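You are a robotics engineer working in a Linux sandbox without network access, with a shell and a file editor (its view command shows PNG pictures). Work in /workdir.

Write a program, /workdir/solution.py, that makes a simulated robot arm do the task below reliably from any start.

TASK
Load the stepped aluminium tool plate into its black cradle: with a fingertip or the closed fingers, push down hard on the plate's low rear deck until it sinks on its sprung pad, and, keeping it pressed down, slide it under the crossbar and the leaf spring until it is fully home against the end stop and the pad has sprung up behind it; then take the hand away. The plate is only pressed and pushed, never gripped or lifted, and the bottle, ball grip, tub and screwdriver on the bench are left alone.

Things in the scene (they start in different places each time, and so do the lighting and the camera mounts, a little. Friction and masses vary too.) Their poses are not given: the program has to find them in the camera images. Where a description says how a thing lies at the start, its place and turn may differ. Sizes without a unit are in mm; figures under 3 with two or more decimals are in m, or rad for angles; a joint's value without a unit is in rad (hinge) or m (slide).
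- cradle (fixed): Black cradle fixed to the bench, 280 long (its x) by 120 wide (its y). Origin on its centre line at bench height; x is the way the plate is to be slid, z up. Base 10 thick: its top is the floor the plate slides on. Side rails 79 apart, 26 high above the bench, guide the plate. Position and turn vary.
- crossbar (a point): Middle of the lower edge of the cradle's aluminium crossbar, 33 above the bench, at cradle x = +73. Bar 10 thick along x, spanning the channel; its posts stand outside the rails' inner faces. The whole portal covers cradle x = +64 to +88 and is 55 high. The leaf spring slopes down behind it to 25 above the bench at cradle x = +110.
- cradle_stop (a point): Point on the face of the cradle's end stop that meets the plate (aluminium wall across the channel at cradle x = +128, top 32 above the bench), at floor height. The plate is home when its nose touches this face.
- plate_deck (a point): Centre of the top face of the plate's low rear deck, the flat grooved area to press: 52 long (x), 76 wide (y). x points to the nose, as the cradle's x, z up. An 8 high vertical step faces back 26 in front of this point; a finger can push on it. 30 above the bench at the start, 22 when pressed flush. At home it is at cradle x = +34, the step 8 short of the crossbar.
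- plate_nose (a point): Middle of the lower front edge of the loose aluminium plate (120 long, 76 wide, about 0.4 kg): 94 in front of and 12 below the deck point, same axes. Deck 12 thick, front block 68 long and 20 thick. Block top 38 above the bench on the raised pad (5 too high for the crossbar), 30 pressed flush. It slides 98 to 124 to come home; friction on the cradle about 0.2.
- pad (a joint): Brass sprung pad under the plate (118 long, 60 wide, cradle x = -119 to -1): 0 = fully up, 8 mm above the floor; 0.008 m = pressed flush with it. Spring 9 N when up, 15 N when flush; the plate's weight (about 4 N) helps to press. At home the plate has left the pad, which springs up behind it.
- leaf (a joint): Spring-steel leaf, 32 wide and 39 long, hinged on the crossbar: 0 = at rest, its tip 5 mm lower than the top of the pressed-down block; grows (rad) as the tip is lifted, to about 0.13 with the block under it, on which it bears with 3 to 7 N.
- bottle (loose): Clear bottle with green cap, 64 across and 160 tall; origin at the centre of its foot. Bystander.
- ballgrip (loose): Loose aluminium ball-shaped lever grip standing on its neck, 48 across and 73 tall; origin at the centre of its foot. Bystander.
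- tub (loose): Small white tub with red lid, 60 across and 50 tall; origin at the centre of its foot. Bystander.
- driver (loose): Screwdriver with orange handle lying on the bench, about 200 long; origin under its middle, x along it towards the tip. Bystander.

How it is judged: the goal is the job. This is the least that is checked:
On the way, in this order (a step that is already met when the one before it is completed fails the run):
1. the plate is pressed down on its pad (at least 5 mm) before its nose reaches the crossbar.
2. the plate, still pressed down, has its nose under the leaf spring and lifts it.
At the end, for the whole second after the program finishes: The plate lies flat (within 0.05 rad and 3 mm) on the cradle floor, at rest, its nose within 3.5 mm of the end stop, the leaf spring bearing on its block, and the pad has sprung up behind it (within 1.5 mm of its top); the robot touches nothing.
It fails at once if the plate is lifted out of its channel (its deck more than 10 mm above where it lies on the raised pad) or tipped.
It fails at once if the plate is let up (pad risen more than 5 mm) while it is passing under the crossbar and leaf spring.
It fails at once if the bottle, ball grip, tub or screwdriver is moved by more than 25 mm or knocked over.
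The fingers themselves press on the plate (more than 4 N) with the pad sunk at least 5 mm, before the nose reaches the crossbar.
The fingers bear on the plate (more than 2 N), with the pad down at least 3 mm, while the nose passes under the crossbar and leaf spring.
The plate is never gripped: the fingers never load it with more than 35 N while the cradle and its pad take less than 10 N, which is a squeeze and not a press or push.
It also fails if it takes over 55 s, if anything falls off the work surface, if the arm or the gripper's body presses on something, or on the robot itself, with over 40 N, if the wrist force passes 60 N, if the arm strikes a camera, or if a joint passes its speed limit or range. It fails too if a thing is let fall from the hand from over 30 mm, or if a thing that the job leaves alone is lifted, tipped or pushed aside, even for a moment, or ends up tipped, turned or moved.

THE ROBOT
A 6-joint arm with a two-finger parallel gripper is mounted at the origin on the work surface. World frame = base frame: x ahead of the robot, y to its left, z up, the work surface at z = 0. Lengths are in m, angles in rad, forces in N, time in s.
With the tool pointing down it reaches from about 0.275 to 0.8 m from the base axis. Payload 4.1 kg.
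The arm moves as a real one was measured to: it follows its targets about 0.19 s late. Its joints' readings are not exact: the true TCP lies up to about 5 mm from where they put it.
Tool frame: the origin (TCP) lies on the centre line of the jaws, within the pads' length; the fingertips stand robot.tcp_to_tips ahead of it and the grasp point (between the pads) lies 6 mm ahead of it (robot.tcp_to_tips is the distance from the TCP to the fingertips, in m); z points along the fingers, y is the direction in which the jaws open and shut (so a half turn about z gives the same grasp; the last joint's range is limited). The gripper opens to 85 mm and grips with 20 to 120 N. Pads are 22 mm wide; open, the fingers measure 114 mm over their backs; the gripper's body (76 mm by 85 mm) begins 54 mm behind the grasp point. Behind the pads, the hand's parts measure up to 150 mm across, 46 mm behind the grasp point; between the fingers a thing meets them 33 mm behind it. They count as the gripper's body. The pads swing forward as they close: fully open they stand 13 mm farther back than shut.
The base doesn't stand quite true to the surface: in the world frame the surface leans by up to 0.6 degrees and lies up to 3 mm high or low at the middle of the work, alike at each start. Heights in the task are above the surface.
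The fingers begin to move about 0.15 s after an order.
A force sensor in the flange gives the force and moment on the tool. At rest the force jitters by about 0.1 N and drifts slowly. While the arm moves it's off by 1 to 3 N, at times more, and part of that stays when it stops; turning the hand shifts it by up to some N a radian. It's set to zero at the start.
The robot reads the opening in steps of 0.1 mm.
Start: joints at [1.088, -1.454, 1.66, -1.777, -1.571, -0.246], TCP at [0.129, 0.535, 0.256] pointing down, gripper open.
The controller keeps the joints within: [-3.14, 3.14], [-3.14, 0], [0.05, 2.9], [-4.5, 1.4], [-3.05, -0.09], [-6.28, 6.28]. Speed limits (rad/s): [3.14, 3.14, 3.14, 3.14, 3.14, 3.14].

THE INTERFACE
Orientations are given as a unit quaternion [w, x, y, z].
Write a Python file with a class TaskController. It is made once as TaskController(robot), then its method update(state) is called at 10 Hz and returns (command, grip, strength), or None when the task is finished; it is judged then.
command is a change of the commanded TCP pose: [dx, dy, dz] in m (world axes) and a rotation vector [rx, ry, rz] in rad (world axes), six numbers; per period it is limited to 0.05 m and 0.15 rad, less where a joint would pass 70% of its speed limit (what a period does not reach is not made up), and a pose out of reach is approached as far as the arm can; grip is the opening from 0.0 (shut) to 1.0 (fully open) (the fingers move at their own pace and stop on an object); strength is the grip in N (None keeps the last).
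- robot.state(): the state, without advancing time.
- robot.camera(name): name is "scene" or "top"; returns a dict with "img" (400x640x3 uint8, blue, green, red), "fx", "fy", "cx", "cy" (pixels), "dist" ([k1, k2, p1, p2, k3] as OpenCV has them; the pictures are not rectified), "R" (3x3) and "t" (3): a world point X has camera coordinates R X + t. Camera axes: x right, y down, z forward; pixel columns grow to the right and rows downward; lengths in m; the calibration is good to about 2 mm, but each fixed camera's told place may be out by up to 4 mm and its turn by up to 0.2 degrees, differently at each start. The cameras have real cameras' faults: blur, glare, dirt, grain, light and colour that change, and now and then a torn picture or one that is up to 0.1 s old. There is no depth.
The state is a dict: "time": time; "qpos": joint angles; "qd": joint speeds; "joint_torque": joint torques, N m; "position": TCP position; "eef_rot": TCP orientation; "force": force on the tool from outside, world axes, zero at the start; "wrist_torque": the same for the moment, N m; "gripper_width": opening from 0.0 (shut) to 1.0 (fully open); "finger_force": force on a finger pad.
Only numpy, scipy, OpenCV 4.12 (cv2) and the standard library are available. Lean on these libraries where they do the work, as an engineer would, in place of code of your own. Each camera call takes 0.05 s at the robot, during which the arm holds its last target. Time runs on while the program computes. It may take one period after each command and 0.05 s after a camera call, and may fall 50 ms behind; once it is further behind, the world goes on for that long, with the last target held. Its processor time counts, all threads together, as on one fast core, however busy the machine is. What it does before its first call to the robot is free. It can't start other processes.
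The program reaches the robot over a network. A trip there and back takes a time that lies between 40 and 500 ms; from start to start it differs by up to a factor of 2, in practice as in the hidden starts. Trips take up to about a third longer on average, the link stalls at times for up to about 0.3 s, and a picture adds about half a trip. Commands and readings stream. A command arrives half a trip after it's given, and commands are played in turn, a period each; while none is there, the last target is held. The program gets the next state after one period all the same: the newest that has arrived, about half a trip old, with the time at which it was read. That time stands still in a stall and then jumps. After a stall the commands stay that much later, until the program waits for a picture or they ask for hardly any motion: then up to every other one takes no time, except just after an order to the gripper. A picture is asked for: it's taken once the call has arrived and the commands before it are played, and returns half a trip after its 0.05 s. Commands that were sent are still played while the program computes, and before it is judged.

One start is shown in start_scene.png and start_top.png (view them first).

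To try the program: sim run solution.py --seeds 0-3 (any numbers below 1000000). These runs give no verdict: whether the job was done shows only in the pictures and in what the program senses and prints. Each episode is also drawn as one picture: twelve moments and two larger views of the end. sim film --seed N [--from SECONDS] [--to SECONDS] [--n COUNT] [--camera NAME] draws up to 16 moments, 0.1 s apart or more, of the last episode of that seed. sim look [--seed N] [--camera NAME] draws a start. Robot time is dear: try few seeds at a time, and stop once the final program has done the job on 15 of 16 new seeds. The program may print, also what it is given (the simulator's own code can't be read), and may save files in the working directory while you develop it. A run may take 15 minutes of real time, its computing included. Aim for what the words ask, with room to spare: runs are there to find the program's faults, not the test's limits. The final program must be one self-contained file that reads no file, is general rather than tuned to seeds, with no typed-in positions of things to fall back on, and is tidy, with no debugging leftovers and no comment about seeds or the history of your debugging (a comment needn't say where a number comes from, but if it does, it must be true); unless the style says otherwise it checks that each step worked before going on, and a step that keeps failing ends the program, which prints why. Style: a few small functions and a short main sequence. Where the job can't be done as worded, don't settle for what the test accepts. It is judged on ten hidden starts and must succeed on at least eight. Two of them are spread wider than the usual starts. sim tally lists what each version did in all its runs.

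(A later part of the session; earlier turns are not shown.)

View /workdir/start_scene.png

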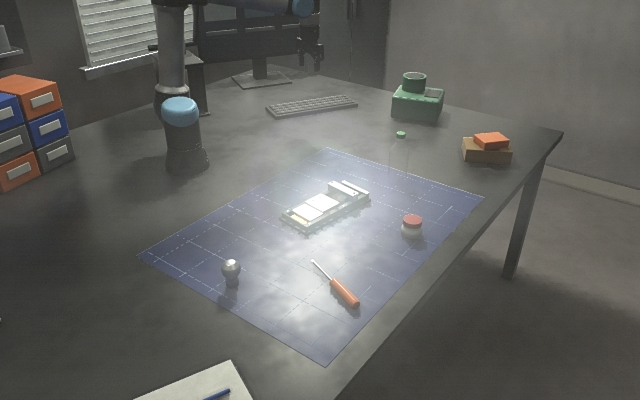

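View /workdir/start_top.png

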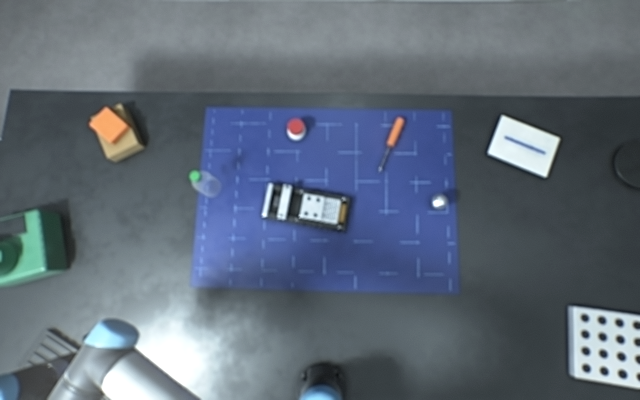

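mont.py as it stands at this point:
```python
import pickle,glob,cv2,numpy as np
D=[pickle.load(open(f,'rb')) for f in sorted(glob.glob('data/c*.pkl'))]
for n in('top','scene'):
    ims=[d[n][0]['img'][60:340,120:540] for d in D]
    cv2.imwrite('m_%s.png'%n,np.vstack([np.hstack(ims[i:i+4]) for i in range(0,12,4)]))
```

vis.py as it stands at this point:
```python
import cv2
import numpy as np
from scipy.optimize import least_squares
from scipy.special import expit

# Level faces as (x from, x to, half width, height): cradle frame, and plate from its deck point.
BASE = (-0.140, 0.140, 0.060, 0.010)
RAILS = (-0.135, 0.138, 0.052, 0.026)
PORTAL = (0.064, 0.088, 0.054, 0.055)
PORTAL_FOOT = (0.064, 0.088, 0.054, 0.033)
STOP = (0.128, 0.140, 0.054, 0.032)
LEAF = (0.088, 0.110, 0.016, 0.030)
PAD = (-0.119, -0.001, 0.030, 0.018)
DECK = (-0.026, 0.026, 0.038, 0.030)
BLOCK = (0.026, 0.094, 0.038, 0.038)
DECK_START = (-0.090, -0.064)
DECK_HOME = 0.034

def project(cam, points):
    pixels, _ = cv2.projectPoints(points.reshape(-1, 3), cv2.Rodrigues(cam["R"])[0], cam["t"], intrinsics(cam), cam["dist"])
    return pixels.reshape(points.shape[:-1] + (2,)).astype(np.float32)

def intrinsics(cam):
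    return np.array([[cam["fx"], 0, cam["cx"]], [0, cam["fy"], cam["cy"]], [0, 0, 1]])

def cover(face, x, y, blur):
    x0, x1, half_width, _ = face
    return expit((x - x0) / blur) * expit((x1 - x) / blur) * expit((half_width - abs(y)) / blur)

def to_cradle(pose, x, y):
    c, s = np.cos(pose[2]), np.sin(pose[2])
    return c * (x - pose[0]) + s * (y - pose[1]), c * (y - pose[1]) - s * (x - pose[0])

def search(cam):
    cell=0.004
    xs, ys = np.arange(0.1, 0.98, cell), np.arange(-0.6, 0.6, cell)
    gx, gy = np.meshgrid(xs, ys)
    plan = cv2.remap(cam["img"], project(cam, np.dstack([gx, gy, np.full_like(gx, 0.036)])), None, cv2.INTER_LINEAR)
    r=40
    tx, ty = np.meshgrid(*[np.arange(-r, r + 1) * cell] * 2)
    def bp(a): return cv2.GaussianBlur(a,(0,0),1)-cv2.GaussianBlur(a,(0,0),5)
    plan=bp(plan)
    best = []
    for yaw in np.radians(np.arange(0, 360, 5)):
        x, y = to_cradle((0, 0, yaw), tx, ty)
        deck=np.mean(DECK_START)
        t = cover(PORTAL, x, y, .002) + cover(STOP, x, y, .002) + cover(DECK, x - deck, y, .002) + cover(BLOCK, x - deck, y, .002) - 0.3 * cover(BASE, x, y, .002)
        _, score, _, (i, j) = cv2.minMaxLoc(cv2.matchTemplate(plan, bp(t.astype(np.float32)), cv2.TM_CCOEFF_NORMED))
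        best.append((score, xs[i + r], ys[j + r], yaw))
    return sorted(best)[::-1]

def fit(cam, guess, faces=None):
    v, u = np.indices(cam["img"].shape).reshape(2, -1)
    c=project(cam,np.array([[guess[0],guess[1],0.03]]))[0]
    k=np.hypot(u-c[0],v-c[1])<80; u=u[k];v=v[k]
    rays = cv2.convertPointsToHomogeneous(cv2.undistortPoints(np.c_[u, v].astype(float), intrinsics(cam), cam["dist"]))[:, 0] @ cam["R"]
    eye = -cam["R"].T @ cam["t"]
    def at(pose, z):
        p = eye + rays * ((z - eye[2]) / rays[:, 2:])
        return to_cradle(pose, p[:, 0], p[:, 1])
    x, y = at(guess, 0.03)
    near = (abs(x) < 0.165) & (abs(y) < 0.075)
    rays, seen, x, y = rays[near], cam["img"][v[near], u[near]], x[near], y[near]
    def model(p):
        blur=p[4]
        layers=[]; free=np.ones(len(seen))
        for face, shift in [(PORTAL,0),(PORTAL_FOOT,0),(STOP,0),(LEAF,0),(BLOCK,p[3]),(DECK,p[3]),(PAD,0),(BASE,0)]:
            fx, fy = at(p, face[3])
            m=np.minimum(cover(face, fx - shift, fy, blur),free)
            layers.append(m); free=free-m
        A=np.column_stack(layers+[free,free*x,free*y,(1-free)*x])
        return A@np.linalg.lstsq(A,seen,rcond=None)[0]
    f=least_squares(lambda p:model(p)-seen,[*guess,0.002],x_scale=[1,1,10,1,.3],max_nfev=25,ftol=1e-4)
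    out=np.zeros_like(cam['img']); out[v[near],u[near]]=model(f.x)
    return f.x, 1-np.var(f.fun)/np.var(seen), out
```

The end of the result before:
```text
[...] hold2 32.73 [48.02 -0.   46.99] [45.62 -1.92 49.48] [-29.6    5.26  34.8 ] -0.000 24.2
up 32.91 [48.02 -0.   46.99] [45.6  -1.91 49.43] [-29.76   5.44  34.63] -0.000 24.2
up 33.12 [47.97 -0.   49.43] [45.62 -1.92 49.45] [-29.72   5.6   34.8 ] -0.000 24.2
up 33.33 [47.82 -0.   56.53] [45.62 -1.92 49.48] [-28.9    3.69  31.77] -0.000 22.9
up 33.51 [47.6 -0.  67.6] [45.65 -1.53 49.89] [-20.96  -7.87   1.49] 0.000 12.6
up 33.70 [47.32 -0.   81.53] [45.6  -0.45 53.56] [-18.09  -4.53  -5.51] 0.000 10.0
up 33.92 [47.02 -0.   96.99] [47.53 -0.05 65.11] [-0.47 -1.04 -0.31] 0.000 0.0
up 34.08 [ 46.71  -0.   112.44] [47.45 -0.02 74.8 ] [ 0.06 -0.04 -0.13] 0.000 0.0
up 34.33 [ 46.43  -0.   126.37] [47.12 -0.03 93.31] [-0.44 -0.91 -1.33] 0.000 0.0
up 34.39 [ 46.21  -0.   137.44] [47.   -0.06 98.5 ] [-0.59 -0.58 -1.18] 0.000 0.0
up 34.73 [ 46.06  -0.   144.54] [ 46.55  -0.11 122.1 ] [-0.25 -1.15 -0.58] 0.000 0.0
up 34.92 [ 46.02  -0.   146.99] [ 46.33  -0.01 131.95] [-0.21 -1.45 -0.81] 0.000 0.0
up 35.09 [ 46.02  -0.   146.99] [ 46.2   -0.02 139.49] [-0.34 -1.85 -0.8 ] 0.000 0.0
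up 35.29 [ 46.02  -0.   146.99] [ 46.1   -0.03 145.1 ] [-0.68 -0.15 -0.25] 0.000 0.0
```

```bash
cd /workdir; cat > solution.py <<'E'
"""Press the tool plate down on its sprung pad and slide it home in its cradle.

The top camera finds the cradle and the plate. The closed fingers then press the
rear deck and push it to the end stop under force control. Units: m, rad, N, s.
"""
from collections import namedtuple

import cv2
import numpy as np
from scipy.optimize import least_squares
from scipy.spatial.transform import Rotation
from scipy.special import expit

# Level faces seen from above: the cradle's in its frame, the plate's from its deck point.
Face = namedtuple("Face", "rear front half_width height")
BASE = Face(-0.140, 0.140, 0.060, 0.010)
PORTAL_TOP = Face(0.064, 0.088, 0.056, 0.055)
PORTAL_FOOT = Face(0.064, 0.088, 0.056, 0.033)
STOP = Face(0.128, 0.140, 0.055, 0.032)
LEAF = Face(0.088, 0.110, 0.016, 0.030)
PAD = Face(-0.119, -0.001, 0.030, 0.018)
DECK = Face(-0.026, 0.026, 0.038, 0.030)
BLOCK = Face(0.026, 0.094, 0.038, 0.038)
PAD_STROKE = 0.008
DECK_START = -0.077     # cradle x of the deck point in the middle of its starting range
DECK_HOME = 0.034

PERIOD = 0.1
UP = np.array([0.0, 0.0, 1.0])
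HOVER = 0.018           # fingertips above the deck before feeling for it
GRIP_FORCE = 100.0      # holds the empty fingers firmly shut
TOUCH_FORCE = 3.0
PRESS_FORCE = 26.0      # keeps the pad flush even under the plate's very end
HOME_FORCE = 23.0       # more than friction and the leaf spring resist
JAM_FORCE = 30.0
MAX_SLIP = 0.035        # the fingers may slip forward on the deck until they meet the step
MIN_FIT = 0.65          # share of the picture's variance that the model must explain

# The cradle's place and turn on the bench, and the cradle x of the plate's deck point.
Layout = namedtuple("Layout", "x y yaw deck")


class StepFailed(Exception):
    """A step did not work; the message says why."""


def intrinsics(cam):
    return np.array([[cam["fx"], 0, cam["cx"]], [0, cam["fy"], cam["cy"]], [0, 0, 1]])


def project(cam, points):
    """Pixels of an array of world points."""
    pixels, _ = cv2.projectPoints(points.reshape(-1, 3), cv2.Rodrigues(cam["R"])[0], cam["t"],
                                  intrinsics(cam), cam["dist"])
    return pixels.reshape(points.shape[:-1] + (2,)).astype(np.float32)


def to_cradle(layout, x, y):
    c, s = np.cos(layout.yaw), np.sin(layout.yaw)
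    return c * (x - layout.x) + s * (y - layout.y), c * (y - layout.y) - s * (x - layout.x)


def cover(face, x, y, blur=0.002):
    """How far each point is covered by a face with blurred edges, from 0 to 1."""
    return (expit((x - face.rear) / blur) * expit((face.front - x) / blur)
            * expit((face.half_width - abs(y)) / blur))


def take_picture(robot):
    """The top camera's view in grey; a median of three drops grain and torn frames."""
    shots = [robot.camera("top") for _ in range(3)]
    greys = [cv2.cvtColor(shot["img"], cv2.COLOR_BGR2GRAY) for shot in shots]
    return dict(shots[0], img=np.median(greys, axis=0).astype(np.float32))


def rough_layouts(cam, cell=0.004, radius=40):
    """The best template match in each quarter turn, over a plan view of the arm's reach."""
    def band_pass(img):
        return cv2.GaussianBlur(img, (0, 0), 1) - cv2.GaussianBlur(img, (0, 0), 5)

    xs, ys = np.arange(0.1, 0.98, cell), np.arange(-0.6, 0.6, cell)
    grid = np.stack(np.broadcast_arrays(xs, ys[:, None], BLOCK.height), axis=-1)
    plan = band_pass(cv2.remap(cam["img"], project(cam, grid), None, cv2.INTER_LINEAR))
    patch = np.meshgrid(*[np.arange(-radius, radius + 1) * cell] * 2)

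    def match(yaw):
        x, y = to_cradle(Layout(0, 0, yaw, DECK_START), *patch)
        template = (cover(PORTAL_TOP, x, y) + cover(STOP, x, y) - 0.3 * cover(BASE, x, y)
                    + cover(DECK, x - DECK_START, y) + cover(BLOCK, x - DECK_START, y))
        scores = cv2.matchTemplate(plan, band_pass(template.astype(np.float32)), cv2.TM_CCOEFF_NORMED)
        _, score, _, (column, row) = cv2.minMaxLoc(scores)
        return score, Layout(xs[column + radius], ys[row + radius], yaw, DECK_START)

    quarters = np.radians(np.arange(-45, 315, 5)).reshape(4, -1)
    return [max(map(match, yaws))[1] for yaws in quarters]


def fit_layout(cam, guess, sunk=0.0):
    """Fit the faces, each of unknown brightness, to the picture: (fit quality, layout)."""
    pixels = np.indices(cam["img"].shape)[::-1].reshape(2, -1).T.astype(float)
    close = np.linalg.norm(pixels - project(cam, np.array([guess.x, guess.y, 0.0])), axis=1) < 80
    rays = cv2.undistortPoints(pixels[close], intrinsics(cam), cam["dist"])
    rays = cv2.convertPointsToHomogeneous(rays)[:, 0] @ cam["R"]
    eye = -cam["R"].T @ cam["t"]

    def hits(layout, rays, height):
        return to_cradle(layout, *(eye + rays * (height - eye[2]) / rays[:, 2:]).T[:2])

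    x, y = hits(guess, rays, DECK.height)
    near = (abs(x) < BASE.front + 0.025) & (abs(y) < BASE.half_width + 0.015)
    rays, seen, x, y = rays[near], cam["img"].ravel()[close][near], x[near], y[near]

    def residuals(params):
        layout, blur = Layout(*params[:4]), params[4]
        layers, bench = [], np.ones(len(seen))
        for face in PORTAL_TOP, PORTAL_FOOT, STOP, LEAF, BLOCK, DECK, PAD, BASE:
            shift, drop = (layout.deck, sunk) if face in (BLOCK, DECK) else (0.0, 0.0)
            face_x, face_y = hits(layout, rays, face.height - drop)
            layers.append(np.minimum(cover(face, face_x - shift, face_y, blur), bench))
            bench = bench - layers[-1]
        shades = np.column_stack(layers + [bench, bench * x, bench * y, (1 - bench) * x])
        return shades @ np.linalg.lstsq(shades, seen, rcond=None)[0] - seen

    fit = least_squares(residuals, [*guess, 0.002], x_scale=[1, 1, 10, 1, 0.3], ftol=1e-4, max_nfev=15)
    return 1 - np.var(fit.fun) / np.var(seen), Layout(*fit.x[:4])


def locate(robot):
    """Find the cradle with the plate lying on its pad."""
    for _ in range(3):
        cam = take_picture(robot)
        quality, layout = max(fit_layout(cam, guess) for guess in rough_layouts(cam))
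        if quality > MIN_FIT and abs(layout.deck - DECK_START) < 0.025:
            return layout
    raise StepFailed("the cradle with the plate on its pad was not found")


def check_home(robot, layout):
    """Confirm in the picture that the plate lies at the end stop."""
    for _ in range(2):
        quality, seen = fit_layout(take_picture(robot), layout._replace(deck=DECK_HOME), PAD_STROKE)
        gap = DECK_HOME - seen.deck
        if quality > MIN_FIT and abs(gap) < 0.0035:
            return
    raise StepFailed(f"the plate is not seen at home (gap {gap * 1000:.1f} mm, fit {quality:.2f})")


def slide_axis(layout):
    return np.array([np.cos(layout.yaw), np.sin(layout.yaw), 0.0])


class TaskController:
    """Each motion is a generator that yields one command per period."""

    def __init__(self, robot):
        self.robot = robot
        self.state = robot.state()
        self.fresh = True
        self.target = np.array(self.state["position"])
        self.force_zero = np.zeros(3)
        self.commands = self.run()

    def update(self, state):
        self.fresh = state["time"] > self.state["time"]
        self.state = state
        try:
            command = next(self.commands)
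        except StopIteration:
            return None
        except StepFailed as reason:
            print(f"Stopped: {reason}.")
            return None
        self.target = self.target + command[:3]
        return command, 0.0, GRIP_FORCE

    def run(self):
        park = self.target.copy()
        for tries_left in 1, 0:
            layout = locate(self.robot)
            try:
                yield from self.approach(layout, park[2])
                yield from self.press(layout)
                break
            except StepFailed:
                yield from self.withdraw(layout, park)
                if not tries_left:
                    raise
        try:
            yield from self.slide(layout)
        except StepFailed:
            yield from self.withdraw(layout, park)
            raise
        yield from self.withdraw(layout, park)
        check_home(self.robot, layout)
        print("The plate is home.")

    def force(self):
        return self.state["force"] - self.force_zero

    def step(self, velocity):
        """One period's motion; none while the link is stalled and the readings are stale."""
        return np.r_[velocity * PERIOD * self.fresh, np.zeros(3)]

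    def move(self, goal, seconds, turn=(0.0, 0.0, 0.0)):
        """A straight move that starts and ends smoothly."""
        change = np.r_[goal - self.target, turn]
        for share in np.diff(-np.cos(np.linspace(0, np.pi, round(seconds / PERIOD) + 1)) / 2):
            yield change * share

    def settle(self):
        for _ in range(30):
            yield np.zeros(6)
            if np.linalg.norm(self.state["position"] - self.target) < 0.0005:
                return
        raise StepFailed("the arm did not reach its target")

    def approach(self, layout, travel_height):
        """Hover over the deck, jaws across the channel, and zero the force there."""
        hand = Rotation.from_quat(self.state["eef_rot"], scalar_first=True)
        turns = [Rotation.from_euler("xz", [np.pi, layout.yaw + flip]) * hand.inv() for flip in (0, np.pi)]
        deck = np.array([layout.x, layout.y, 0.0]) + layout.deck * slide_axis(layout)
        yield from self.move(deck + travel_height * UP, 2.8, min(turns, key=Rotation.magnitude).as_rotvec())
        yield from self.move(deck + (DECK.height + HOVER + self.robot.tcp_to_tips) * UP, 1.8)
        yield from self.settle()
        readings = []
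        for _ in range(4):
            yield np.zeros(6)
            readings.append(self.state["force"])
        self.force_zero = np.mean(readings, axis=0)

    def bear_down(self, layout, gain):
        """The velocity that brings the press to PRESS_FORCE and yields sideways to the rails."""
        across = np.cross(UP, slide_axis(layout))
        return gain * ((self.force()[2] - PRESS_FORCE) * UP + (self.force() @ across) * across)

    def press(self, layout):
        """Feel for the deck, then push until the pad has sunk and bottomed."""
        lowest = self.target[2] - HOVER - PAD_STROKE - 0.012
        touch_height = self.state["position"][2]
        while self.force()[2] < PRESS_FORCE - 5:
            if self.target[2] < lowest:
                raise StepFailed("the fingers found nothing firm where the deck should be")
            if self.force()[2] < TOUCH_FORCE:
                touch_height = self.state["position"][2]
                yield self.step(-0.006 * UP)
            else:
                yield self.step(self.bear_down(layout, 1.2e-4))
        sunk = touch_height - self.state["position"][2]
        if sunk < PAD_STROKE / 2:
            raise StepFailed(f"what the fingers pressed sank only {sunk * 1000:.1f} mm")

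    def slide(self, layout):
        """Push the pressed plate along the channel, creeping up to the end stop."""
        axis, start = slide_axis(layout), self.target.copy()
        for _ in range(round(28 / PERIOD)):
            to_go = DECK_HOME - layout.deck - (self.target - start) @ axis
            push = -self.force() @ axis
            if push > HOME_FORCE and to_go < 0.004:
                return
            if push > JAM_FORCE:
                raise StepFailed(f"the plate jammed {to_go * 1000:.0f} mm short of home")
            if self.force()[2] < PRESS_FORCE / 2:
                raise StepFailed("the fingers lost their press on the deck")
            if to_go < -MAX_SLIP:
                break
            speed = np.clip(to_go - 0.004, 0.003, 0.015)
            ease = np.clip((HOME_FORCE - push) / 8, 0.3, 1.0)
            yield self.step(speed * ease * axis + self.bear_down(layout, 0.7e-4))
        raise StepFailed("the end stop was not felt")

    def withdraw(self, layout, park):
        """Unload the arm first, so that the fingers drag the plate neither back nor up."""
        yield from self.move(self.state["position"] + 0.0005 * UP, 0.4)
        yield from self.move(self.target + 0.003 * (UP - slide_axis(layout)), 0.4)
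        yield from self.move(np.r_[self.target[:2], park[2]], 1.6)
        yield from self.move(park, 2.2)
        yield from self.settle()
E
cat > tv2.py <<'E'
import pickle,glob,time
from solution import *
np.set_printoptions(precision=4,suppress=True)
class R:
    def __init__(s,d): s.i=iter(d['top'])
    def camera(s,n): return next(s.i)
for f in sorted(glob.glob('data/c*.pkl')):
    cam=take_picture(R(pickle.load(open(f,'rb'))))
    t=time.process_time(); r=sorted([fit_layout(cam,g) for g in rough_layouts(cam)])[::-1]
    print(np.array([q for q,_ in r]),np.array(r[0][1]),round(r[1][1].deck,3),round(time.process_time()-t,2))
E
python3 tv2.py
# development wrapper: same controller, with logging
cat > mkdev.sh <<'E'
cp solution.py dev.py; cat >> dev.py <<'F'

import pickle
_T=TaskController; _fit=fit_layout; _tp=take_picture; LOG={'fits':[],'pics':[],'log':[]}
def fit_layout(*a):
    r=_fit(*a); LOG['fits'].append((r[0],tuple(r[1]))); return r
def take_picture(r):
    c=_tp(r); LOG['pics'].append(c); return c
class TaskController(_T):
    def update(s,st):
        r=_T.update(s,st)
        g=s.commands.gi_yieldfrom
        LOG['log'].append((g.__name__ if g else '',st,s.target.copy(),s.force()))
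        if r is None or (len(LOG['log'])%10==0 and st['time']>15):
            p=max(LOG['fits'][:4])[1]; n='/workdir/logs/%.0f_%.0f.pkl'%(p[0]*1e3,p[1]*1e3)
            pickle.dump(LOG if r is None else dict(LOG,pics=[]),open(n,'wb'))
            if r is None: print(n)
        return r
F
E
mkdir -p logs; sh mkdev.sh
cat > an.py <<'E'
import pickle,numpy as np,sys,glob,os
import matplotlib; matplotlib.use('Agg')
E
python3 an.py
```

```text
[0.8346 0.8328 0.6185 0.4721] [ 0.6743  0.0653  1.9812 -0.08  ] -0.08 1.82
[0.8695 0.8423 0.7652 0.5393] [ 0.6103  0.0042  1.1392 -0.0683] -0.09 2.33
[0.8779 0.7643 0.5818 0.4224] [ 0.5781 -0.0759  1.6428 -0.0854] -0.067 1.9
[0.877  0.8753 0.7295 0.4487] [ 0.4516 -0.1074  1.21   -0.072 ] -0.072 1.84
[0.8908 0.8031 0.7838 0.7105] [ 0.4896  0.0967  1.3706 -0.0852] -0.059 2.47
[0.9031 0.9012 0.7621 0.4234] [ 0.5259 -0.0031  1.1907 -0.0724] -0.072 1.68
[0.9018 0.8277 0.8183 0.8089] [ 0.5464 -0.0117  1.4681 -0.0627] -0.091 2.04
[0.8489 0.803  0.7835 0.6913] [ 0.535   0.0856  1.8227 -0.0644] -0.088 2.48
[0.8972 0.7896 0.3989 0.3971] [ 0.5714  0.0444  1.3302 -0.0804] -0.063 1.69
[0.8274 0.7336 0.7328 0.6977] [ 0.4962 -0.0686  1.8123 -0.0685] -0.053 2.27
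[0.8695 0.8446 0.8019 0.766 ] [ 0.625  -0.077   1.1502 -0.0849] -0.084 1.82
[0.918  0.9123 0.9072 0.6984] [ 0.5695  0.4439  2.4615 -0.0555] -0.075 1.68
Traceback (most recent call last):
  File "/workdir/an.py", line 2, in <module>
    import matplotlib; matplotlib.use('Agg')
    ^^^^^^^^^^^^^^^^^
ModuleNotFoundError: No module named 'matplotlib'
```

```bash
cd /workdir; cat > tv3.py <<'E'
import pickle,glob,time
from solution import *
np.set_printoptions(precision=2,suppress=True,linewidth=200)
class R:
    def __init__(s,d): s.i=iter(d['top'])
    def camera(s,n): return next(s.i)
cell=.004;radius=40
def bp(img,s=5): return cv2.GaussianBlur(img,(0,0),1)-cv2.GaussianBlur(img,(0,0),s)
patch = np.meshgrid(*[np.arange(-radius, radius + 1) * cell] * 2)
xs, ys = np.arange(0.1, 0.98, cell), np.arange(-0.6, 0.6, cell)
grid = np.stack(np.broadcast_arrays(xs, ys[:, None], BLOCK.height), axis=-1)
def run(cam,decks,norm,s):
    plan=bp(cv2.remap(cam["img"], project(cam, grid), None, cv2.INTER_LINEAR),s)
    if norm: plan=plan/np.sqrt(cv2.GaussianBlur(plan**2,(0,0),8)+norm**2)
    o=[]
    for yaw in np.radians(np.arange(0,360,5)):
      for d in decks:
        x, y = to_cradle(Layout(0, 0, yaw, d), *patch)
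        t=(cover(PORTAL_TOP, x, y) + cover(STOP, x, y) +.5*cover(LEAF,x,y)- 0.3 * cover(BASE, x, y)+ cover(DECK, x - d, y) + cover(BLOCK, x - d, y))
        _,sc,_,(c,r)=cv2.minMaxLoc(cv2.matchTemplate(plan,bp(t.astype(np.float32),s),cv2.TM_CCOEFF_NORMED))
        o.append((sc,xs[c+radius],ys[r+radius],yaw))
    return np.array(o)
cams=[take_picture(R(pickle.load(open(f,'rb')))) for f in sorted(glob.glob('data/c*.pkl'))]
truth=[max(map(tuple,run(c,[-.077],0,5)))[1:] for c in cams]
rng=np.random.default_rng(0); sm=[]
for c,t in zip(cams,truth):
  for k in range(2):
    p=project(c,np.array([t[0]+np.cos(t[2])*(.09,-.07)[k],t[1]+np.sin(t[2])*(.09,-.07)[k],.03])); v,u=np.indices(c['img'].shape)
    a=.85*np.exp(-(((u-p[0])**2+(v-p[1])**2)/(2*28**2))**1.5)
    sm.append((dict(c,img=(c['img']*(1-a)+a*rng.uniform(60,220)).astype(np.float32)),t))
for opt in [([-.077],0,5),([-.077],5,5),([-.077],5,3),([-.085,-.069],5,5),([-.085,-.069],5,3)]:
    for S in (list(zip(cams,truth)),sm):
        m=[]
        for c,t in S:
            o=run(c,*opt); ok=(abs(np.angle(np.exp(1j*(o[:,3]-t[2]))))<.4)&(np.hypot(o[:,1]-t[0],o[:,2]-t[1])<.03)
            m.append((o[ok,0].max(initial=0),o[~ok,0].max()))
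        m=np.array(m); print(opt,'true min',m[:,0].min().round(2),'false max',m[:,1].max().round(2),np.sort(m[:,0]-m[:,1])[:5])
E
python3 tv3.py
```

```text
([-0.077], 0, 5) true min 0.65 false max 0.6 [0.13 0.16 0.19 0.22 0.23]
([-0.077], 0, 5) true min 0.43 false max 0.62 [-0.05  0.01  0.02  0.04  0.06]
([-0.077], 5, 5) true min 0.62 false max 0.53 [0.15 0.16 0.18 0.21 0.21]
([-0.077], 5, 5) true min 0.54 false max 0.53 [0.1  0.13 0.13 0.14 0.15]
([-0.077], 5, 3) true min 0.55 false max 0.46 [0.13 0.15 0.16 0.17 0.18]
([-0.077], 5, 3) true min 0.43 false max 0.46 [0.05 0.1  0.11 0.13 0.15]
([-0.085, -0.069], 5, 5) true min 0.63 false max 0.55 [0.18 0.18 0.2  0.21 0.21]
([-0.085, -0.069], 5, 5) true min 0.56 false max 0.55 [0.13 0.13 0.15 0.17 0.18]
([-0.085, -0.069], 5, 3) true min 0.6 false max 0.5 [0.18 0.2  0.21 0.22 0.23]
([-0.085, -0.069], 5, 3) true min 0.48 false max 0.5 [0.1  0.14 0.15 0.18 0.18]
```

```bash
cd /workdir; python3 - <<'E'
s=open('solution.py').read()
s=s.replace('''def rough_layouts(cam, cell=0.004, radius=40):
    """The best template match in each quarter turn, over a plan view of the arm's reach."""''','''def match_layout(cam, cell=0.004, radius=40):
    """The best template match at any turn in a plan view of the bench: (score, layout)."""''')
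s=s.replace('''    patch = np''','''    plan /= np.sqrt(cv2.GaussianBlur(plan ** 2, (0, 0), 8) + 25)  # evens out glare and smudges
    patch = np''')
s=s.replace('''cover(STOP, x, y) - 0.3 * cover(BASE, x, y)
                    + cover(DECK, x - DECK_START, y) + cover(BLOCK, x - DECK_START, y))''','''cover(STOP, x, y) + 0.5 * cover(LEAF, x, y)
                    + cover(DECK, x - DECK_START, y) + cover(BLOCK, x - DECK_START, y)
                    - 0.3 * cover(BASE, x, y))''')
s=s.replace('''    quarters = np.radians(np.arange(-45, 315, 5)).reshape(4, -1)
    return [max(map(match, yaws))[1] for yaws in quarters]''','''    return max(match(yaw) for yaw in np.radians(np.arange(0, 360, 5)))''')
s=s.replace('''        quality, layout = max(fit_layout(cam, guess) for guess in rough_layouts(cam))
        if quality >''','''        score, guess = match_layout(cam)
        quality, layout = fit_layout(cam, guess)
        if score > MIN_MATCH and quality >''')
s=s.replace("MIN_FIT = 0.65 ","MIN_MATCH = 0.45        # correlation of the picture with the template\nMIN_FIT = 0.65 ").replace("max_nfev=15","max_nfev=25")
open('solution.py','w').write(s)
E
sed -i "s/max(LOG\['fits'\]\[:4\])\[1\]/LOG['fits'][0][1]/" mkdev.sh; sh mkdev.sh
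cat > an.py <<'E'
import pickle,numpy as np,sys,glob,os,cv2
from solution import *
np.set_printoptions(precision=1,suppress=True,linewidth=220)
fs=sorted(glob.glob('logs/*.pkl'),key=os.path.getmtime)[-int(sys.argv[1]):]
rows=[]
for f in fs:
    L=pickle.load(open(f,'rb')); p=Layout(*L['fits'][0][1]); c,s=np.cos(p.yaw),np.sin(p.yaw); M=np.array([[c,s,0],[-s,c,0],[0,0,1]]); o=np.r_[p[:2],0]
    tag=np.array([l[0] for l in L['log']]); t=np.array([l[1]['time'] for l in L['log']]); P=np.array([M@(l[1]['position']-o)*1e3 for l in L['log']]); F=np.array([M@l[3] for l in L['log']])
    pr=tag=='press'; sl=tag=='slide'; wd=tag=='withdraw'
    if not sl.any(): print(f,'no slide',L['fits']); continue
    touch=P[pr][F[pr,2]<3][-1,2]; xe=P[sl][-1,0]
    mid=sl&(P[:,0]<xe-2)&(P[:,0]>p.deck*1e3+3)
    print(f[5:-4].ljust(9),'yaw%4.0f'%np.degrees(p.yaw),'q',np.array([q*100 for q,_ in L['fits']]),'deck',np.array([l[3]*1e3 for _,l in L['fits']]),'touch %.1f flush %.1f'%(touch,P[sl][5,2]),'xend %.1f extra %.1f'%(xe,xe-34),'leaf %.1f'%-F[mid,0].min(),'Fz %.0f..%.0f'%(F[mid,2].min(),F[mid,2].max()),'|Fy| %.0f'%abs(F[mid,1]).max(),'pushmax %.0f'%-F[sl|wd,0].min(),'t',np.array([t[pr][0],t[sl][0],t[wd][0],t[-1]]))
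    im=np.full((240,700,3),255,np.uint8); k=(pr|sl|wd); t0=t[pr][0]
    for y in range(-10,41,10): cv2.line(im,(0,190-y*4),(700,190-y*4),(200,)*3)
    for v,col in((-F[:,0],(0,0,255)),(F[:,1],(0,160,0)),(F[:,2],(255,0,0))): cv2.polylines(im,[np.c_[(t[k]-t0)*24,190-v[k]*4].astype(np.int32)],False,col)
    cv2.putText(im,f,(5,15),0,.5,(0,0,0))
    gx,gy=np.meshgrid(np.arange(-170,170)/1e3,np.arange(-60,60)/1e3); V=[]
    for cam in (L['pics'][0],L['pics'][-1]) if L['pics'] else []:
        V.append(cv2.remap(cam['img'],project(cam,np.dstack([p[0]+c*gx-s*gy,p[1]+s*gx+c*gy,gx*0+.025])),None,cv2.INTER_CUBIC))
    V=np.clip(np.vstack(V),0,255).astype(np.uint8) if V else np.zeros((240,340),np.uint8)
    rows.append(np.hstack([im,cv2.cvtColor(V,cv2.COLOR_GRAY2BGR)]))
if len(rows)>4:
    if len(rows)%2: rows.append(rows[0]*0)
    rows=[np.hstack(rows[i:i+2]) for i in range(0,len(rows),2)]
cv2.imwrite('an.png',np.vstack(rows))
E
sim run dev.py --seeds 0-3; python3 an.py 4
```

View /workdir/an.png

```text
seed 0: ran (36.19 s, 0.2 s of it while the program computed)
  peaks (forces smoothed over 0.04 s; joint_speed as a share of its limit): {'wrist_N': 43.13, 'joint_speed': 0.32}
  printed:
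    The plate is home.
    /workdir/logs/610_4.pkl
seed 1: ran (34.13 s, 0.17 s of it while the program computed)
  peaks (forces smoothed over 0.04 s; joint_speed as a share of its limit): {'wrist_N': 34.13, 'joint_speed': 0.38}
  printed:
    The plate is home.
    /workdir/logs/674_65.pkl
seed 2: ran (35.23 s, 0.25 s of it while the program computed)
  peaks (forces smoothed over 0.04 s; joint_speed as a share of its limit): {'wrist_N': 39.27, 'joint_speed': 0.43}
  printed:
    The plate is home.
    /workdir/logs/452_-107.pkl
seed 3: ran (38.45 s, 0.18 s of it while the program computed)
  peaks (forces smoothed over 0.04 s; joint_speed as a share of its limit): {'wrist_N': 35.2, 'joint_speed': 0.41}
  printed:
    Stopped: the arm did not reach its target.
    /workdir/logs/578_-76.pkl
seed 0 drawn, picture: /workdir/pics/film_18_0.png
seed 1 drawn, picture: /workdir/pics/film_18_1.png
seed 2 drawn, picture: /workdir/pics/film_18_2.png
seed 3 drawn, picture: /workdir/pics/film_18_3.png
4 run
674_65    yaw 113 q [84.3 83.9] deck [-80.   32.8] touch 58.8 flush 50.5 xend 39.2 extra 5.2 leaf 15.0 Fz 17..26 |Fy| 1 pushmax 25 t [ 6.3 13.2 26.8 32. ]
610_4     yaw  65 q [86.8 88.4] deck [-68.3  32.1] touch 58.2 flush 49.4 xend 45.5 extra 11.5 leaf 16.7 Fz 22..28 |Fy| 2 pushmax 27 t [ 6.7 13.4 28.3 33.7]
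452_-107  yaw  69 q [87.5 89.1] deck [-72.3  33.4] touch 57.2 flush 48.6 xend 43.1 extra 9.1 leaf 14.7 Fz 22..27 |Fy| 1 pushmax 28 t [ 6.9 13.3 27.3 32.7]
578_-76   yaw  94 q [87.8] deck [-85.4] touch 58.7 flush 49.9 xend 46.2 extra 12.2 leaf 15.4 Fz 20..27 |Fy| 1 pushmax 27 t [ 6.5 13.1 29.4 37. ]
```

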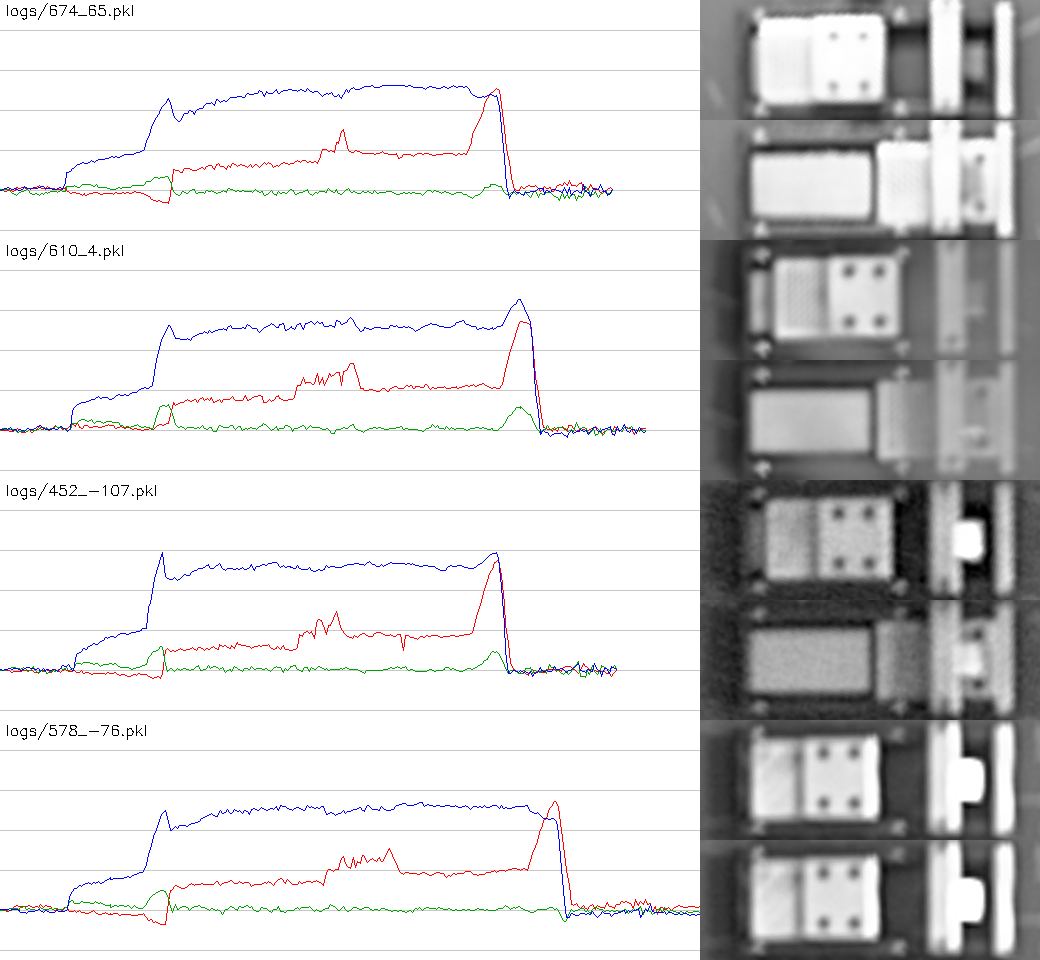

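```bash
cd /workdir; python3 - <<'E'
import pickle,numpy as np
np.set_printoptions(precision=2,suppress=True,linewidth=200)
L=pickle.load(open('logs/578_-76.pkl','rb'))
for tag,st,t,f in L['log'][-80::4]: print(tag,round(st['time'],2),t*1e3,st['position']*1e3,f,st['qd'])
for n in ('674_65','452_-107'):
  L=pickle.load(open('logs/%s.pkl'%n,'rb')); p=L['fits'][0][1]; ax=np.array([np.cos(p[2]),np.sin(p[2]),0])
  print(n,[(round((st['position']-np.r_[p[:2],0])@ax*1e3,1).item(),round(-f@ax,1).item(),round(st['finger_force']*2/f[2],2).item()) for tag,st,t,f in L['log'][::2] if tag=='slide'][15:])
E
```

View /workdir/pics/film_18_3.png

```text
slide 29.06 [573.39 -26.31  46.53] [575.25 -29.9   49.16] [  1.29 -21.13  23.04] [ 0.    0.    0.   -0.   -0.    0.01]
withdraw 29.46 [574.33 -27.92  48.08] [575.24 -29.7   49.15] [  1.34 -26.    22.85] [ 0. -0.  0. -0. -0.  0.]
withdraw 29.85 [575.38 -31.22  51.18] [575.3  -29.98  49.34] [  3.25 -19.82  10.3 ] [-0.01  0.   -0.02  0.04  0.01 -0.01]
withdraw 30.25 [575.49 -32.71  60.43] [575.27 -30.85  50.46] [-0.05 -1.48 -0.79] [-0.01 -0.01 -0.01  0.03  0.01 -0.01]
withdraw 30.64 [575.49 -32.71 115.53] [575.44 -32.64  56.89] [-0.23 -0.52 -0.92] [-0.   -0.08 -0.04  0.12 -0.   -0.  ]
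withdraw 31.06 [575.49 -32.71 193.45] [575.76 -32.79 103.83] [ 0.87 -1.04 -1.04] [ 0.   -0.22 -0.2   0.42 -0.   -0.  ]
withdraw 31.46 [575.49 -32.71 248.55] [576.07 -32.88 179.11] [ 0.04 -0.67 -1.07] [ 0.   -0.17 -0.3   0.47  0.    0.  ]
withdraw 31.85 [566.44 -21.22 256.3 ] [575.82 -32.82 239.17] [ 0.45 -0.83 -0.81] [-0.   -0.06 -0.19  0.25 -0.    0.  ]
withdraw 32.27 [498.44  65.2  256.3 ] [568.92 -24.27 255.82] [ 0.4  -1.31 -0.59] [ 0.11 -0.17  0.18 -0.02  0.    0.11]
withdraw 32.65 [384.01 210.6  256.3 ] [515.43  45.5  256.68] [ 1.03 -1.81 -0.15] [ 0.47 -0.45  0.46 -0.02  0.    0.47]
withdraw 33.07 [259.5  368.81 256.3 ] [405.72 188.45 256.73] [-0.09 -1.24  0.5 ] [ 0.99 -0.28  0.24  0.04  0.    0.98]
withdraw 33.45 [164.43 489.61 256.3 ] [289.46 336.73 256.52] [ 0.13 -1.44 -0.32] [ 1.12  0.23 -0.2  -0.03 -0.    1.11]
withdraw 33.84 [128.99 534.65 256.3 ] [187.72 463.35 256.74] [-0.25  1.22 -0.55] [ 0.66  0.39 -0.38 -0.    0.    0.66]
withdraw 34.23 [128.99 534.65 256.3 ] [136.42 525.62 256.33] [-0.03 -0.31 -1.03] [ 0.14  0.11 -0.12  0.01  0.    0.14]
withdraw 34.66 [128.99 534.65 256.3 ] [131.14 531.87 256.24] [ 0.65 -0.75 -1.15] [ 0.  0. -0.  0.  0.  0.]
withdraw 35.05 [128.99 534.65 256.3 ] [131.12 531.98 256.34] [ 0.45 -0.64 -0.99] [ 0. -0. -0.  0. -0. -0.]
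withdraw 35.46 [128.99 534.65 256.3 ] [131.09 531.96 256.28] [ 0.52 -0.67 -1.27] [-0.  0. -0. -0. -0. -0.]
withdraw 35.86 [128.99 534.65 256.3 ] [131.1  531.98 256.31] [ 0.8  -0.94 -1.17] [-0. -0.  0. -0.  0.  0.]
withdraw 36.26 [128.99 534.65 256.3 ] [131.13 531.97 256.33] [ 0.49 -0.83 -0.98] [-0.  0.  0. -0. -0. -0.]
withdraw 36.64 [128.99 534.65 256.3 ] [131.1  531.94 256.29] [ 0.45 -0.75 -0.8 ] [ 0.  0.  0. -0.  0.  0.]
674_65 [(-40.6, 5.8, 1.01), (-37.2, 6.1, 1.03), (-34.6, 5.7, 1.0), (-31.6, 5.7, 1.01), (-28.3, 6.2, 1.01), (-25.4, 6.4, 1.0), (-22.4, 6.4, 1.0), (-19.6, 6.5, 1.02), (-16.6, 6.2, 0.99), (-13.7, 6.4, 1.01), (-10.4, 6.7, 1.0), (-7.6, 6.6, 0.99), (-4.6, 7.1, 1.01), (-1.6, 7.0, 0.99), (1.5, 7.3, 1.02), (4.3, 7.2, 1.01), (7.5, 7.1, 1.02), (10.4, 7.7, 1.01), (12.5, 10.2, 1.03), (15.6, 9.6, 1.02), (18.0, 9.4, 1.04), (19.7, 11.5, 1.03), (21.0, 15.0, 1.17), (22.7, 9.9, 1.17), (23.8, 9.5, 1.12), (24.6, 9.5, 1.14), (25.3, 9.1, 1.12), (25.9, 9.2, 1.11), (26.5, 9.1, 1.11), (27.1, 9.2, 1.12), (27.7, 9.7, 1.1), (28.3, 9.1, 1.1), (28.9, 8.9, 1.11), (29.5, 9.0, 1.1), (30.2, 8.0, 1.1), (30.7, 8.8, 1.11), (31.3, 8.9, 1.1), (31.9, 8.9, 1.12), (32.5, 9.2, 1.12), (33.1, 9.2, 1.14), (33.7, 8.9, 1.11), (34.3, 8.7, 1.13), (34.9, 8.9, 1.14), (35.5, 9.2, 1.11), (36.1, 9.0, 1.14), (36.7, 8.9, 1.1), (37.3, 9.1, 1.11), (38.0, 9.1, 1.13), (38.5, 9.9, 1.14), (38.7, 13.9, 1.24), (38.9, 16.5, 1.29), (39.1, 19.9, 1.37), (39.2, 22.9, 1.46)]
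452_-107 [(-33.5, 5.5, 1.01), (-31.0, 6.1, 1.01), (-27.5, 7.0, 1.01), (-24.4, 6.1, 1.01), (-22.0, 5.8, 1.03), (-18.8, 5.4, 0.99), (-15.5, 5.8, 1.01), (-13.0, 5.9, 1.01), (-9.6, 6.1, 1.0), (-6.6, 5.6, 0.98), (-3.4, 5.4, 0.97), (-0.4, 5.2, 1.02), (2.6, 5.2, 1.01), (5.5, 4.9, 0.99), (8.7, 5.1, 1.02), (11.0, 8.9, 1.0), (14.1, 9.4, 1.01), (17.0, 9.2, 1.0), (19.1, 7.8, 1.02), (21.0, 12.5, 1.01), (22.5, 10.4, 1.03), (23.6, 11.0, 1.02), (24.5, 13.0, 1.15), (25.3, 12.8, 1.15), (26.1, 9.9, 1.12), (26.9, 8.3, 1.09), (27.5, 7.9, 1.09), (28.1, 8.2, 1.08), (28.7, 9.1, 1.09), (29.3, 8.5, 1.08), (30.0, 8.4, 1.08), (30.6, 9.4, 1.1), (31.1, 9.1, 1.08), (31.8, 8.6, 1.08), (32.3, 8.8, 1.05), (32.9, 8.3, 1.06), (33.6, 8.8, 1.05), (34.3, 8.5, 1.05), (34.8, 8.1, 1.04), (35.4, 7.8, 1.05), (36.0, 8.3, 1.06), (36.6, 8.2, 1.05), (37.2, 8.4, 1.06), (37.8, 8.7, 1.06), (38.1, 8.6, 1.08), (39.0, 8.3, 1.11), (39.5, 8.3, 1.06), (40.1, 8.7, 1.07), (40.6, 8.5, 1.07), (41.2, 8.5, 1.07), (41.8, 8.8, 1.08), (42.5, 9.5, 1.1), (42.7, 14.0, 1.15), (42.9, 18.1, 1.18), (43.1, 22.3, 1.29)]
```

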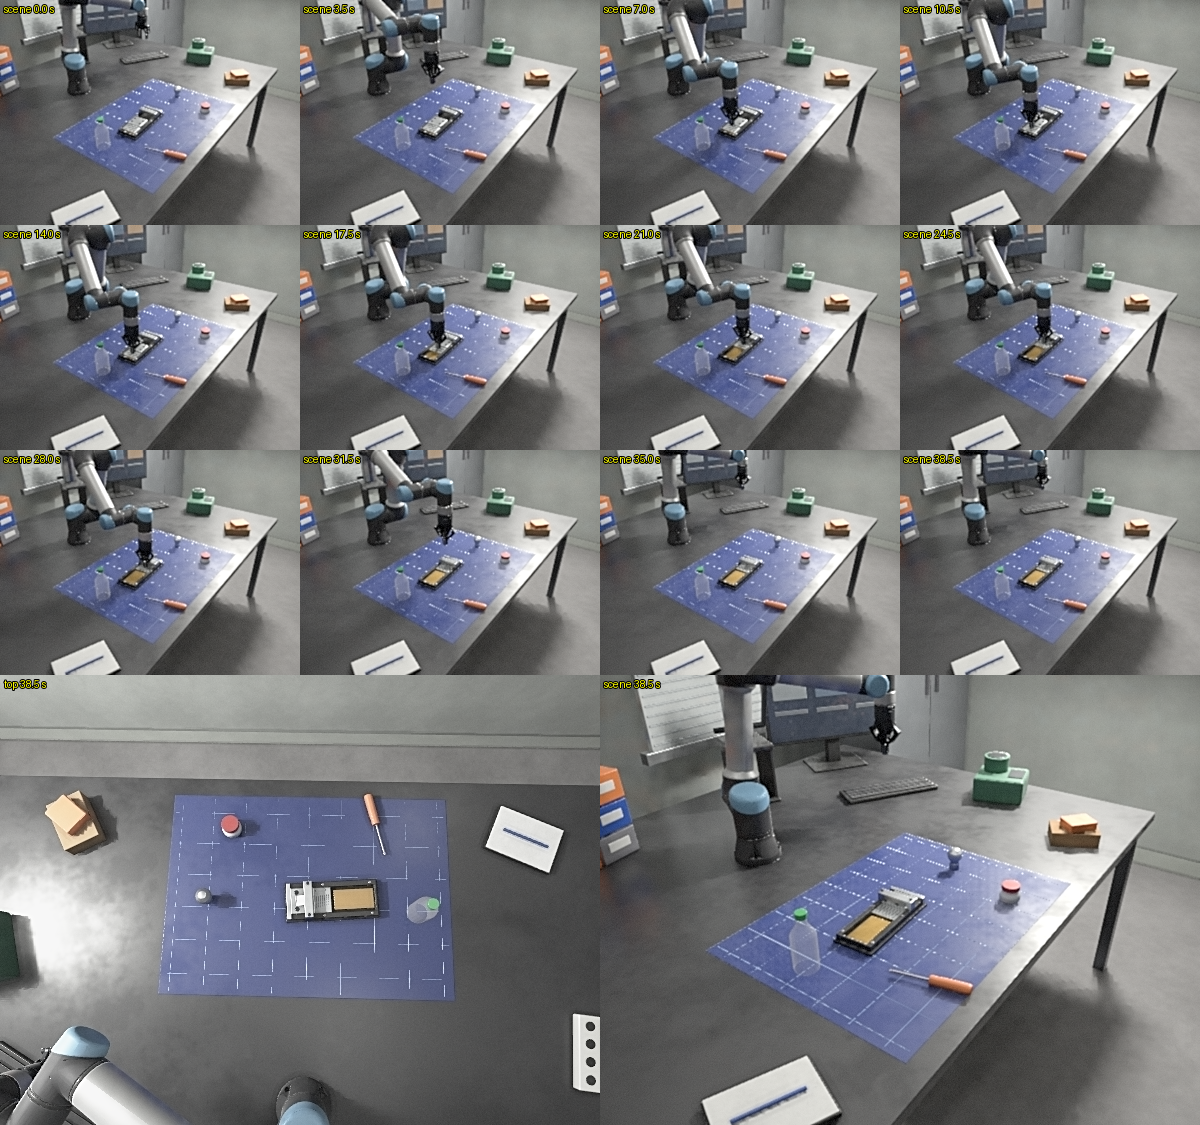

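```bash
cd /workdir; python3 - <<'E'
s=open('solution.py').read()
def between(a,b,new):
    global s
    i=s.index(a); j=s.index(b,i) if b else len(s); s=s[:i]+new+s[j:]
between('    def run(self):','    def force(self):','''    def run(self):
        park = self.target.copy()
        while self.state["time"] < LAST_START:
            layout = locate(self.robot)
            try:
                yield from self.approach(layout, park[2])
                yield from self.press(layout)
                yield from self.slide(layout)
            except StepFailed as reason:
                print(f"Attempt failed: {reason}.")
                yield from self.withdraw(layout, park)
                continue
            yield from self.withdraw(layout, park)
            check_home(self.robot, layout)
            print("The plate is home.")
            return
        raise StepFailed("there is no time for another attempt")

''')
between('    def move(self','        readings = []','''    def move(self, goal, turn=(0.0, 0.0, 0.0)):
        """A straight move that starts and ends smoothly, well inside the speed limits."""
        change = np.r_[goal - self.target, turn]
        seconds = 0.4 + max(3 * np.sqrt(np.linalg.norm(change[:3])), 1.5 * np.linalg.norm(turn))
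        for share in np.diff(-np.cos(np.linspace(0, np.pi, round(seconds / PERIOD) + 1)) / 2):
            yield change * share

    def settle(self):
        """Wait for the arm to arrive; if it comes to rest elsewhere, carry on from there."""
        for _ in range(25):
            yield np.zeros(6)
            if np.linalg.norm(self.state["position"] - self.target) < 0.0005:
                return
        self.target = np.array(self.state["position"])

    def turn_to(self, yaw):
        """The shorter turn that points the hand down with its jaws across the channel."""
        hand = Rotation.from_quat(self.state["eef_rot"], scalar_first=True)
        turns = [Rotation.from_euler("xz", [np.pi, yaw + flip]) * hand.inv() for flip in (0, np.pi)]
        return min(turns, key=Rotation.magnitude).as_rotvec()

    def approach(self, layout, travel_height):
        """Hover over the deck and zero the force there."""
        spot = np.array([layout.x, layout.y, 0.0]) + (layout.deck - SET_BACK) * slide_axis(layout)
        hover = spot + (DECK.height + HOVER + self.robot.tcp_to_tips) * UP
        for goal in spot + travel_height * UP, hover:
            yield from self.move(goal, self.turn_to(layout.yaw))
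            yield from self.settle()
        if np.linalg.norm(self.state["position"] - hover) > 0.002:
            raise StepFailed("the hand did not arrive over the deck")
''')
between('        yield from self.move(self.state["position"] + 0.0005',None,'''        yield from self.move(self.state["position"] + 0.0005 * UP)
        yield from self.move(self.target + 0.003 * (UP - slide_axis(layout)))
        yield from self.move(np.r_[self.target[:2], park[2]])
        yield from self.move(park)
        yield from self.settle()
''')
s=s.replace("GRIP_FORCE = 100.0 ","SET_BACK = 0.004        # fingers behind the deck point, to land well clear of the step\nGRIP_FORCE = 100.0 ")
s=s.replace("PERIOD = 0.1\n","PERIOD = 0.1\nLAST_START = 20.0       # an attempt begun later would run out of time\n")
s=s.replace("round(28 / PERIOD)","round(26 / PERIOD)")
open('solution.py','w').write(s)
E
sh mkdev.sh; sim run dev.py --seeds 4-9 | grep -v drawn; python3 an.py 6
```

View /workdir/an.png

```text
seed 4: ran (39.94 s, 0.28 s of it while the program computed)
  peaks (forces smoothed over 0.04 s; joint_speed as a share of its limit): {'wrist_N': 40.56, 'joint_speed': 0.32}
  printed:
    The plate is home.
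    /workdir/logs/526_-3.pkl
seed 5: ran (39.9 s, 0.28 s of it while the program computed)
  peaks (forces smoothed over 0.04 s; joint_speed as a share of its limit): {'wrist_N': 43.44, 'joint_speed': 0.29}
  printed:
    The plate is home.
    /workdir/logs/490_97.pkl
seed 6: ran (40.13 s, 0.2 s of it while the program computed)
  peaks (forces smoothed over 0.04 s; joint_speed as a share of its limit): {'wrist_N': 38.77, 'joint_speed': 0.32}
  printed:
    The plate is home.
    /workdir/logs/546_-12.pkl
seed 7: ran (40.53 s, 0.26 s of it while the program computed)
  peaks (forces smoothed over 0.04 s; joint_speed as a share of its limit): {'wrist_N': 40.59, 'joint_speed': 0.29}
  printed:
    The plate is home.
    /workdir/logs/571_44.pkl
seed 8: ran (39.06 s, 0.29 s of it while the program computed)
  peaks (forces smoothed over 0.04 s; joint_speed as a share of its limit): {'wrist_N': 34.78, 'joint_speed': 0.35}
  printed:
    The plate is home.
    /workdir/logs/535_86.pkl
seed 9: ran (38.55 s, 0.27 s of it while the program computed)
  peaks (forces smoothed over 0.04 s; joint_speed as a share of its limit): {'wrist_N': 33.52, 'joint_speed': 0.42}
  printed:
    The plate is home.
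    /workdir/logs/496_-69.pkl
6 run
526_-3    yaw  68 q [90.3 88.1] deck [-72.4  33.3] touch 57.5 flush 48.7 xend 49.1 extra 15.1 leaf 14.8 Fz 23..27 |Fy| 2 pushmax 28 t [ 7.2 13.8 31.  37.5]
490_97    yaw  79 q [89.1 87.4] deck [-85.2  33.2] touch 56.7 flush 48.2 xend 46.9 extra 12.9 leaf 14.5 Fz 23..27 |Fy| 2 pushmax 29 t [ 7.2 14.  31.3 37.5]
546_-12   yaw  84 q [90.2 88.6] deck [-62.7  33.1] touch 57.7 flush 49.1 xend 48.5 extra 14.5 leaf 14.6 Fz 23..27 |Fy| 1 pushmax 28 t [ 7.5 14.2 31.1 37.6]
571_44    yaw  76 q [89.8 87.7] deck [-80.4  33.4] touch 57.6 flush 49.1 xend 48.7 extra 14.7 leaf 14.5 Fz 22..28 |Fy| 1 pushmax 28 t [ 7.4 14.  31.6 38. ]
496_-69   yaw 104 q [82.7 83.8] deck [-68.6  32.5] touch 57.8 flush 49.1 xend 45.7 extra 11.7 leaf 14.7 Fz 19..28 |Fy| 1 pushmax 26 t [ 7.  13.5 29.7 36.1]
535_86    yaw 104 q [84.8 87. ] deck [-64.4  32.8] touch 57.6 flush 48.9 xend 45.8 extra 11.8 leaf 14.5 Fz 21..27 |Fy| 2 pushmax 28 t [ 7.2 14.2 30.3 36.6]
```

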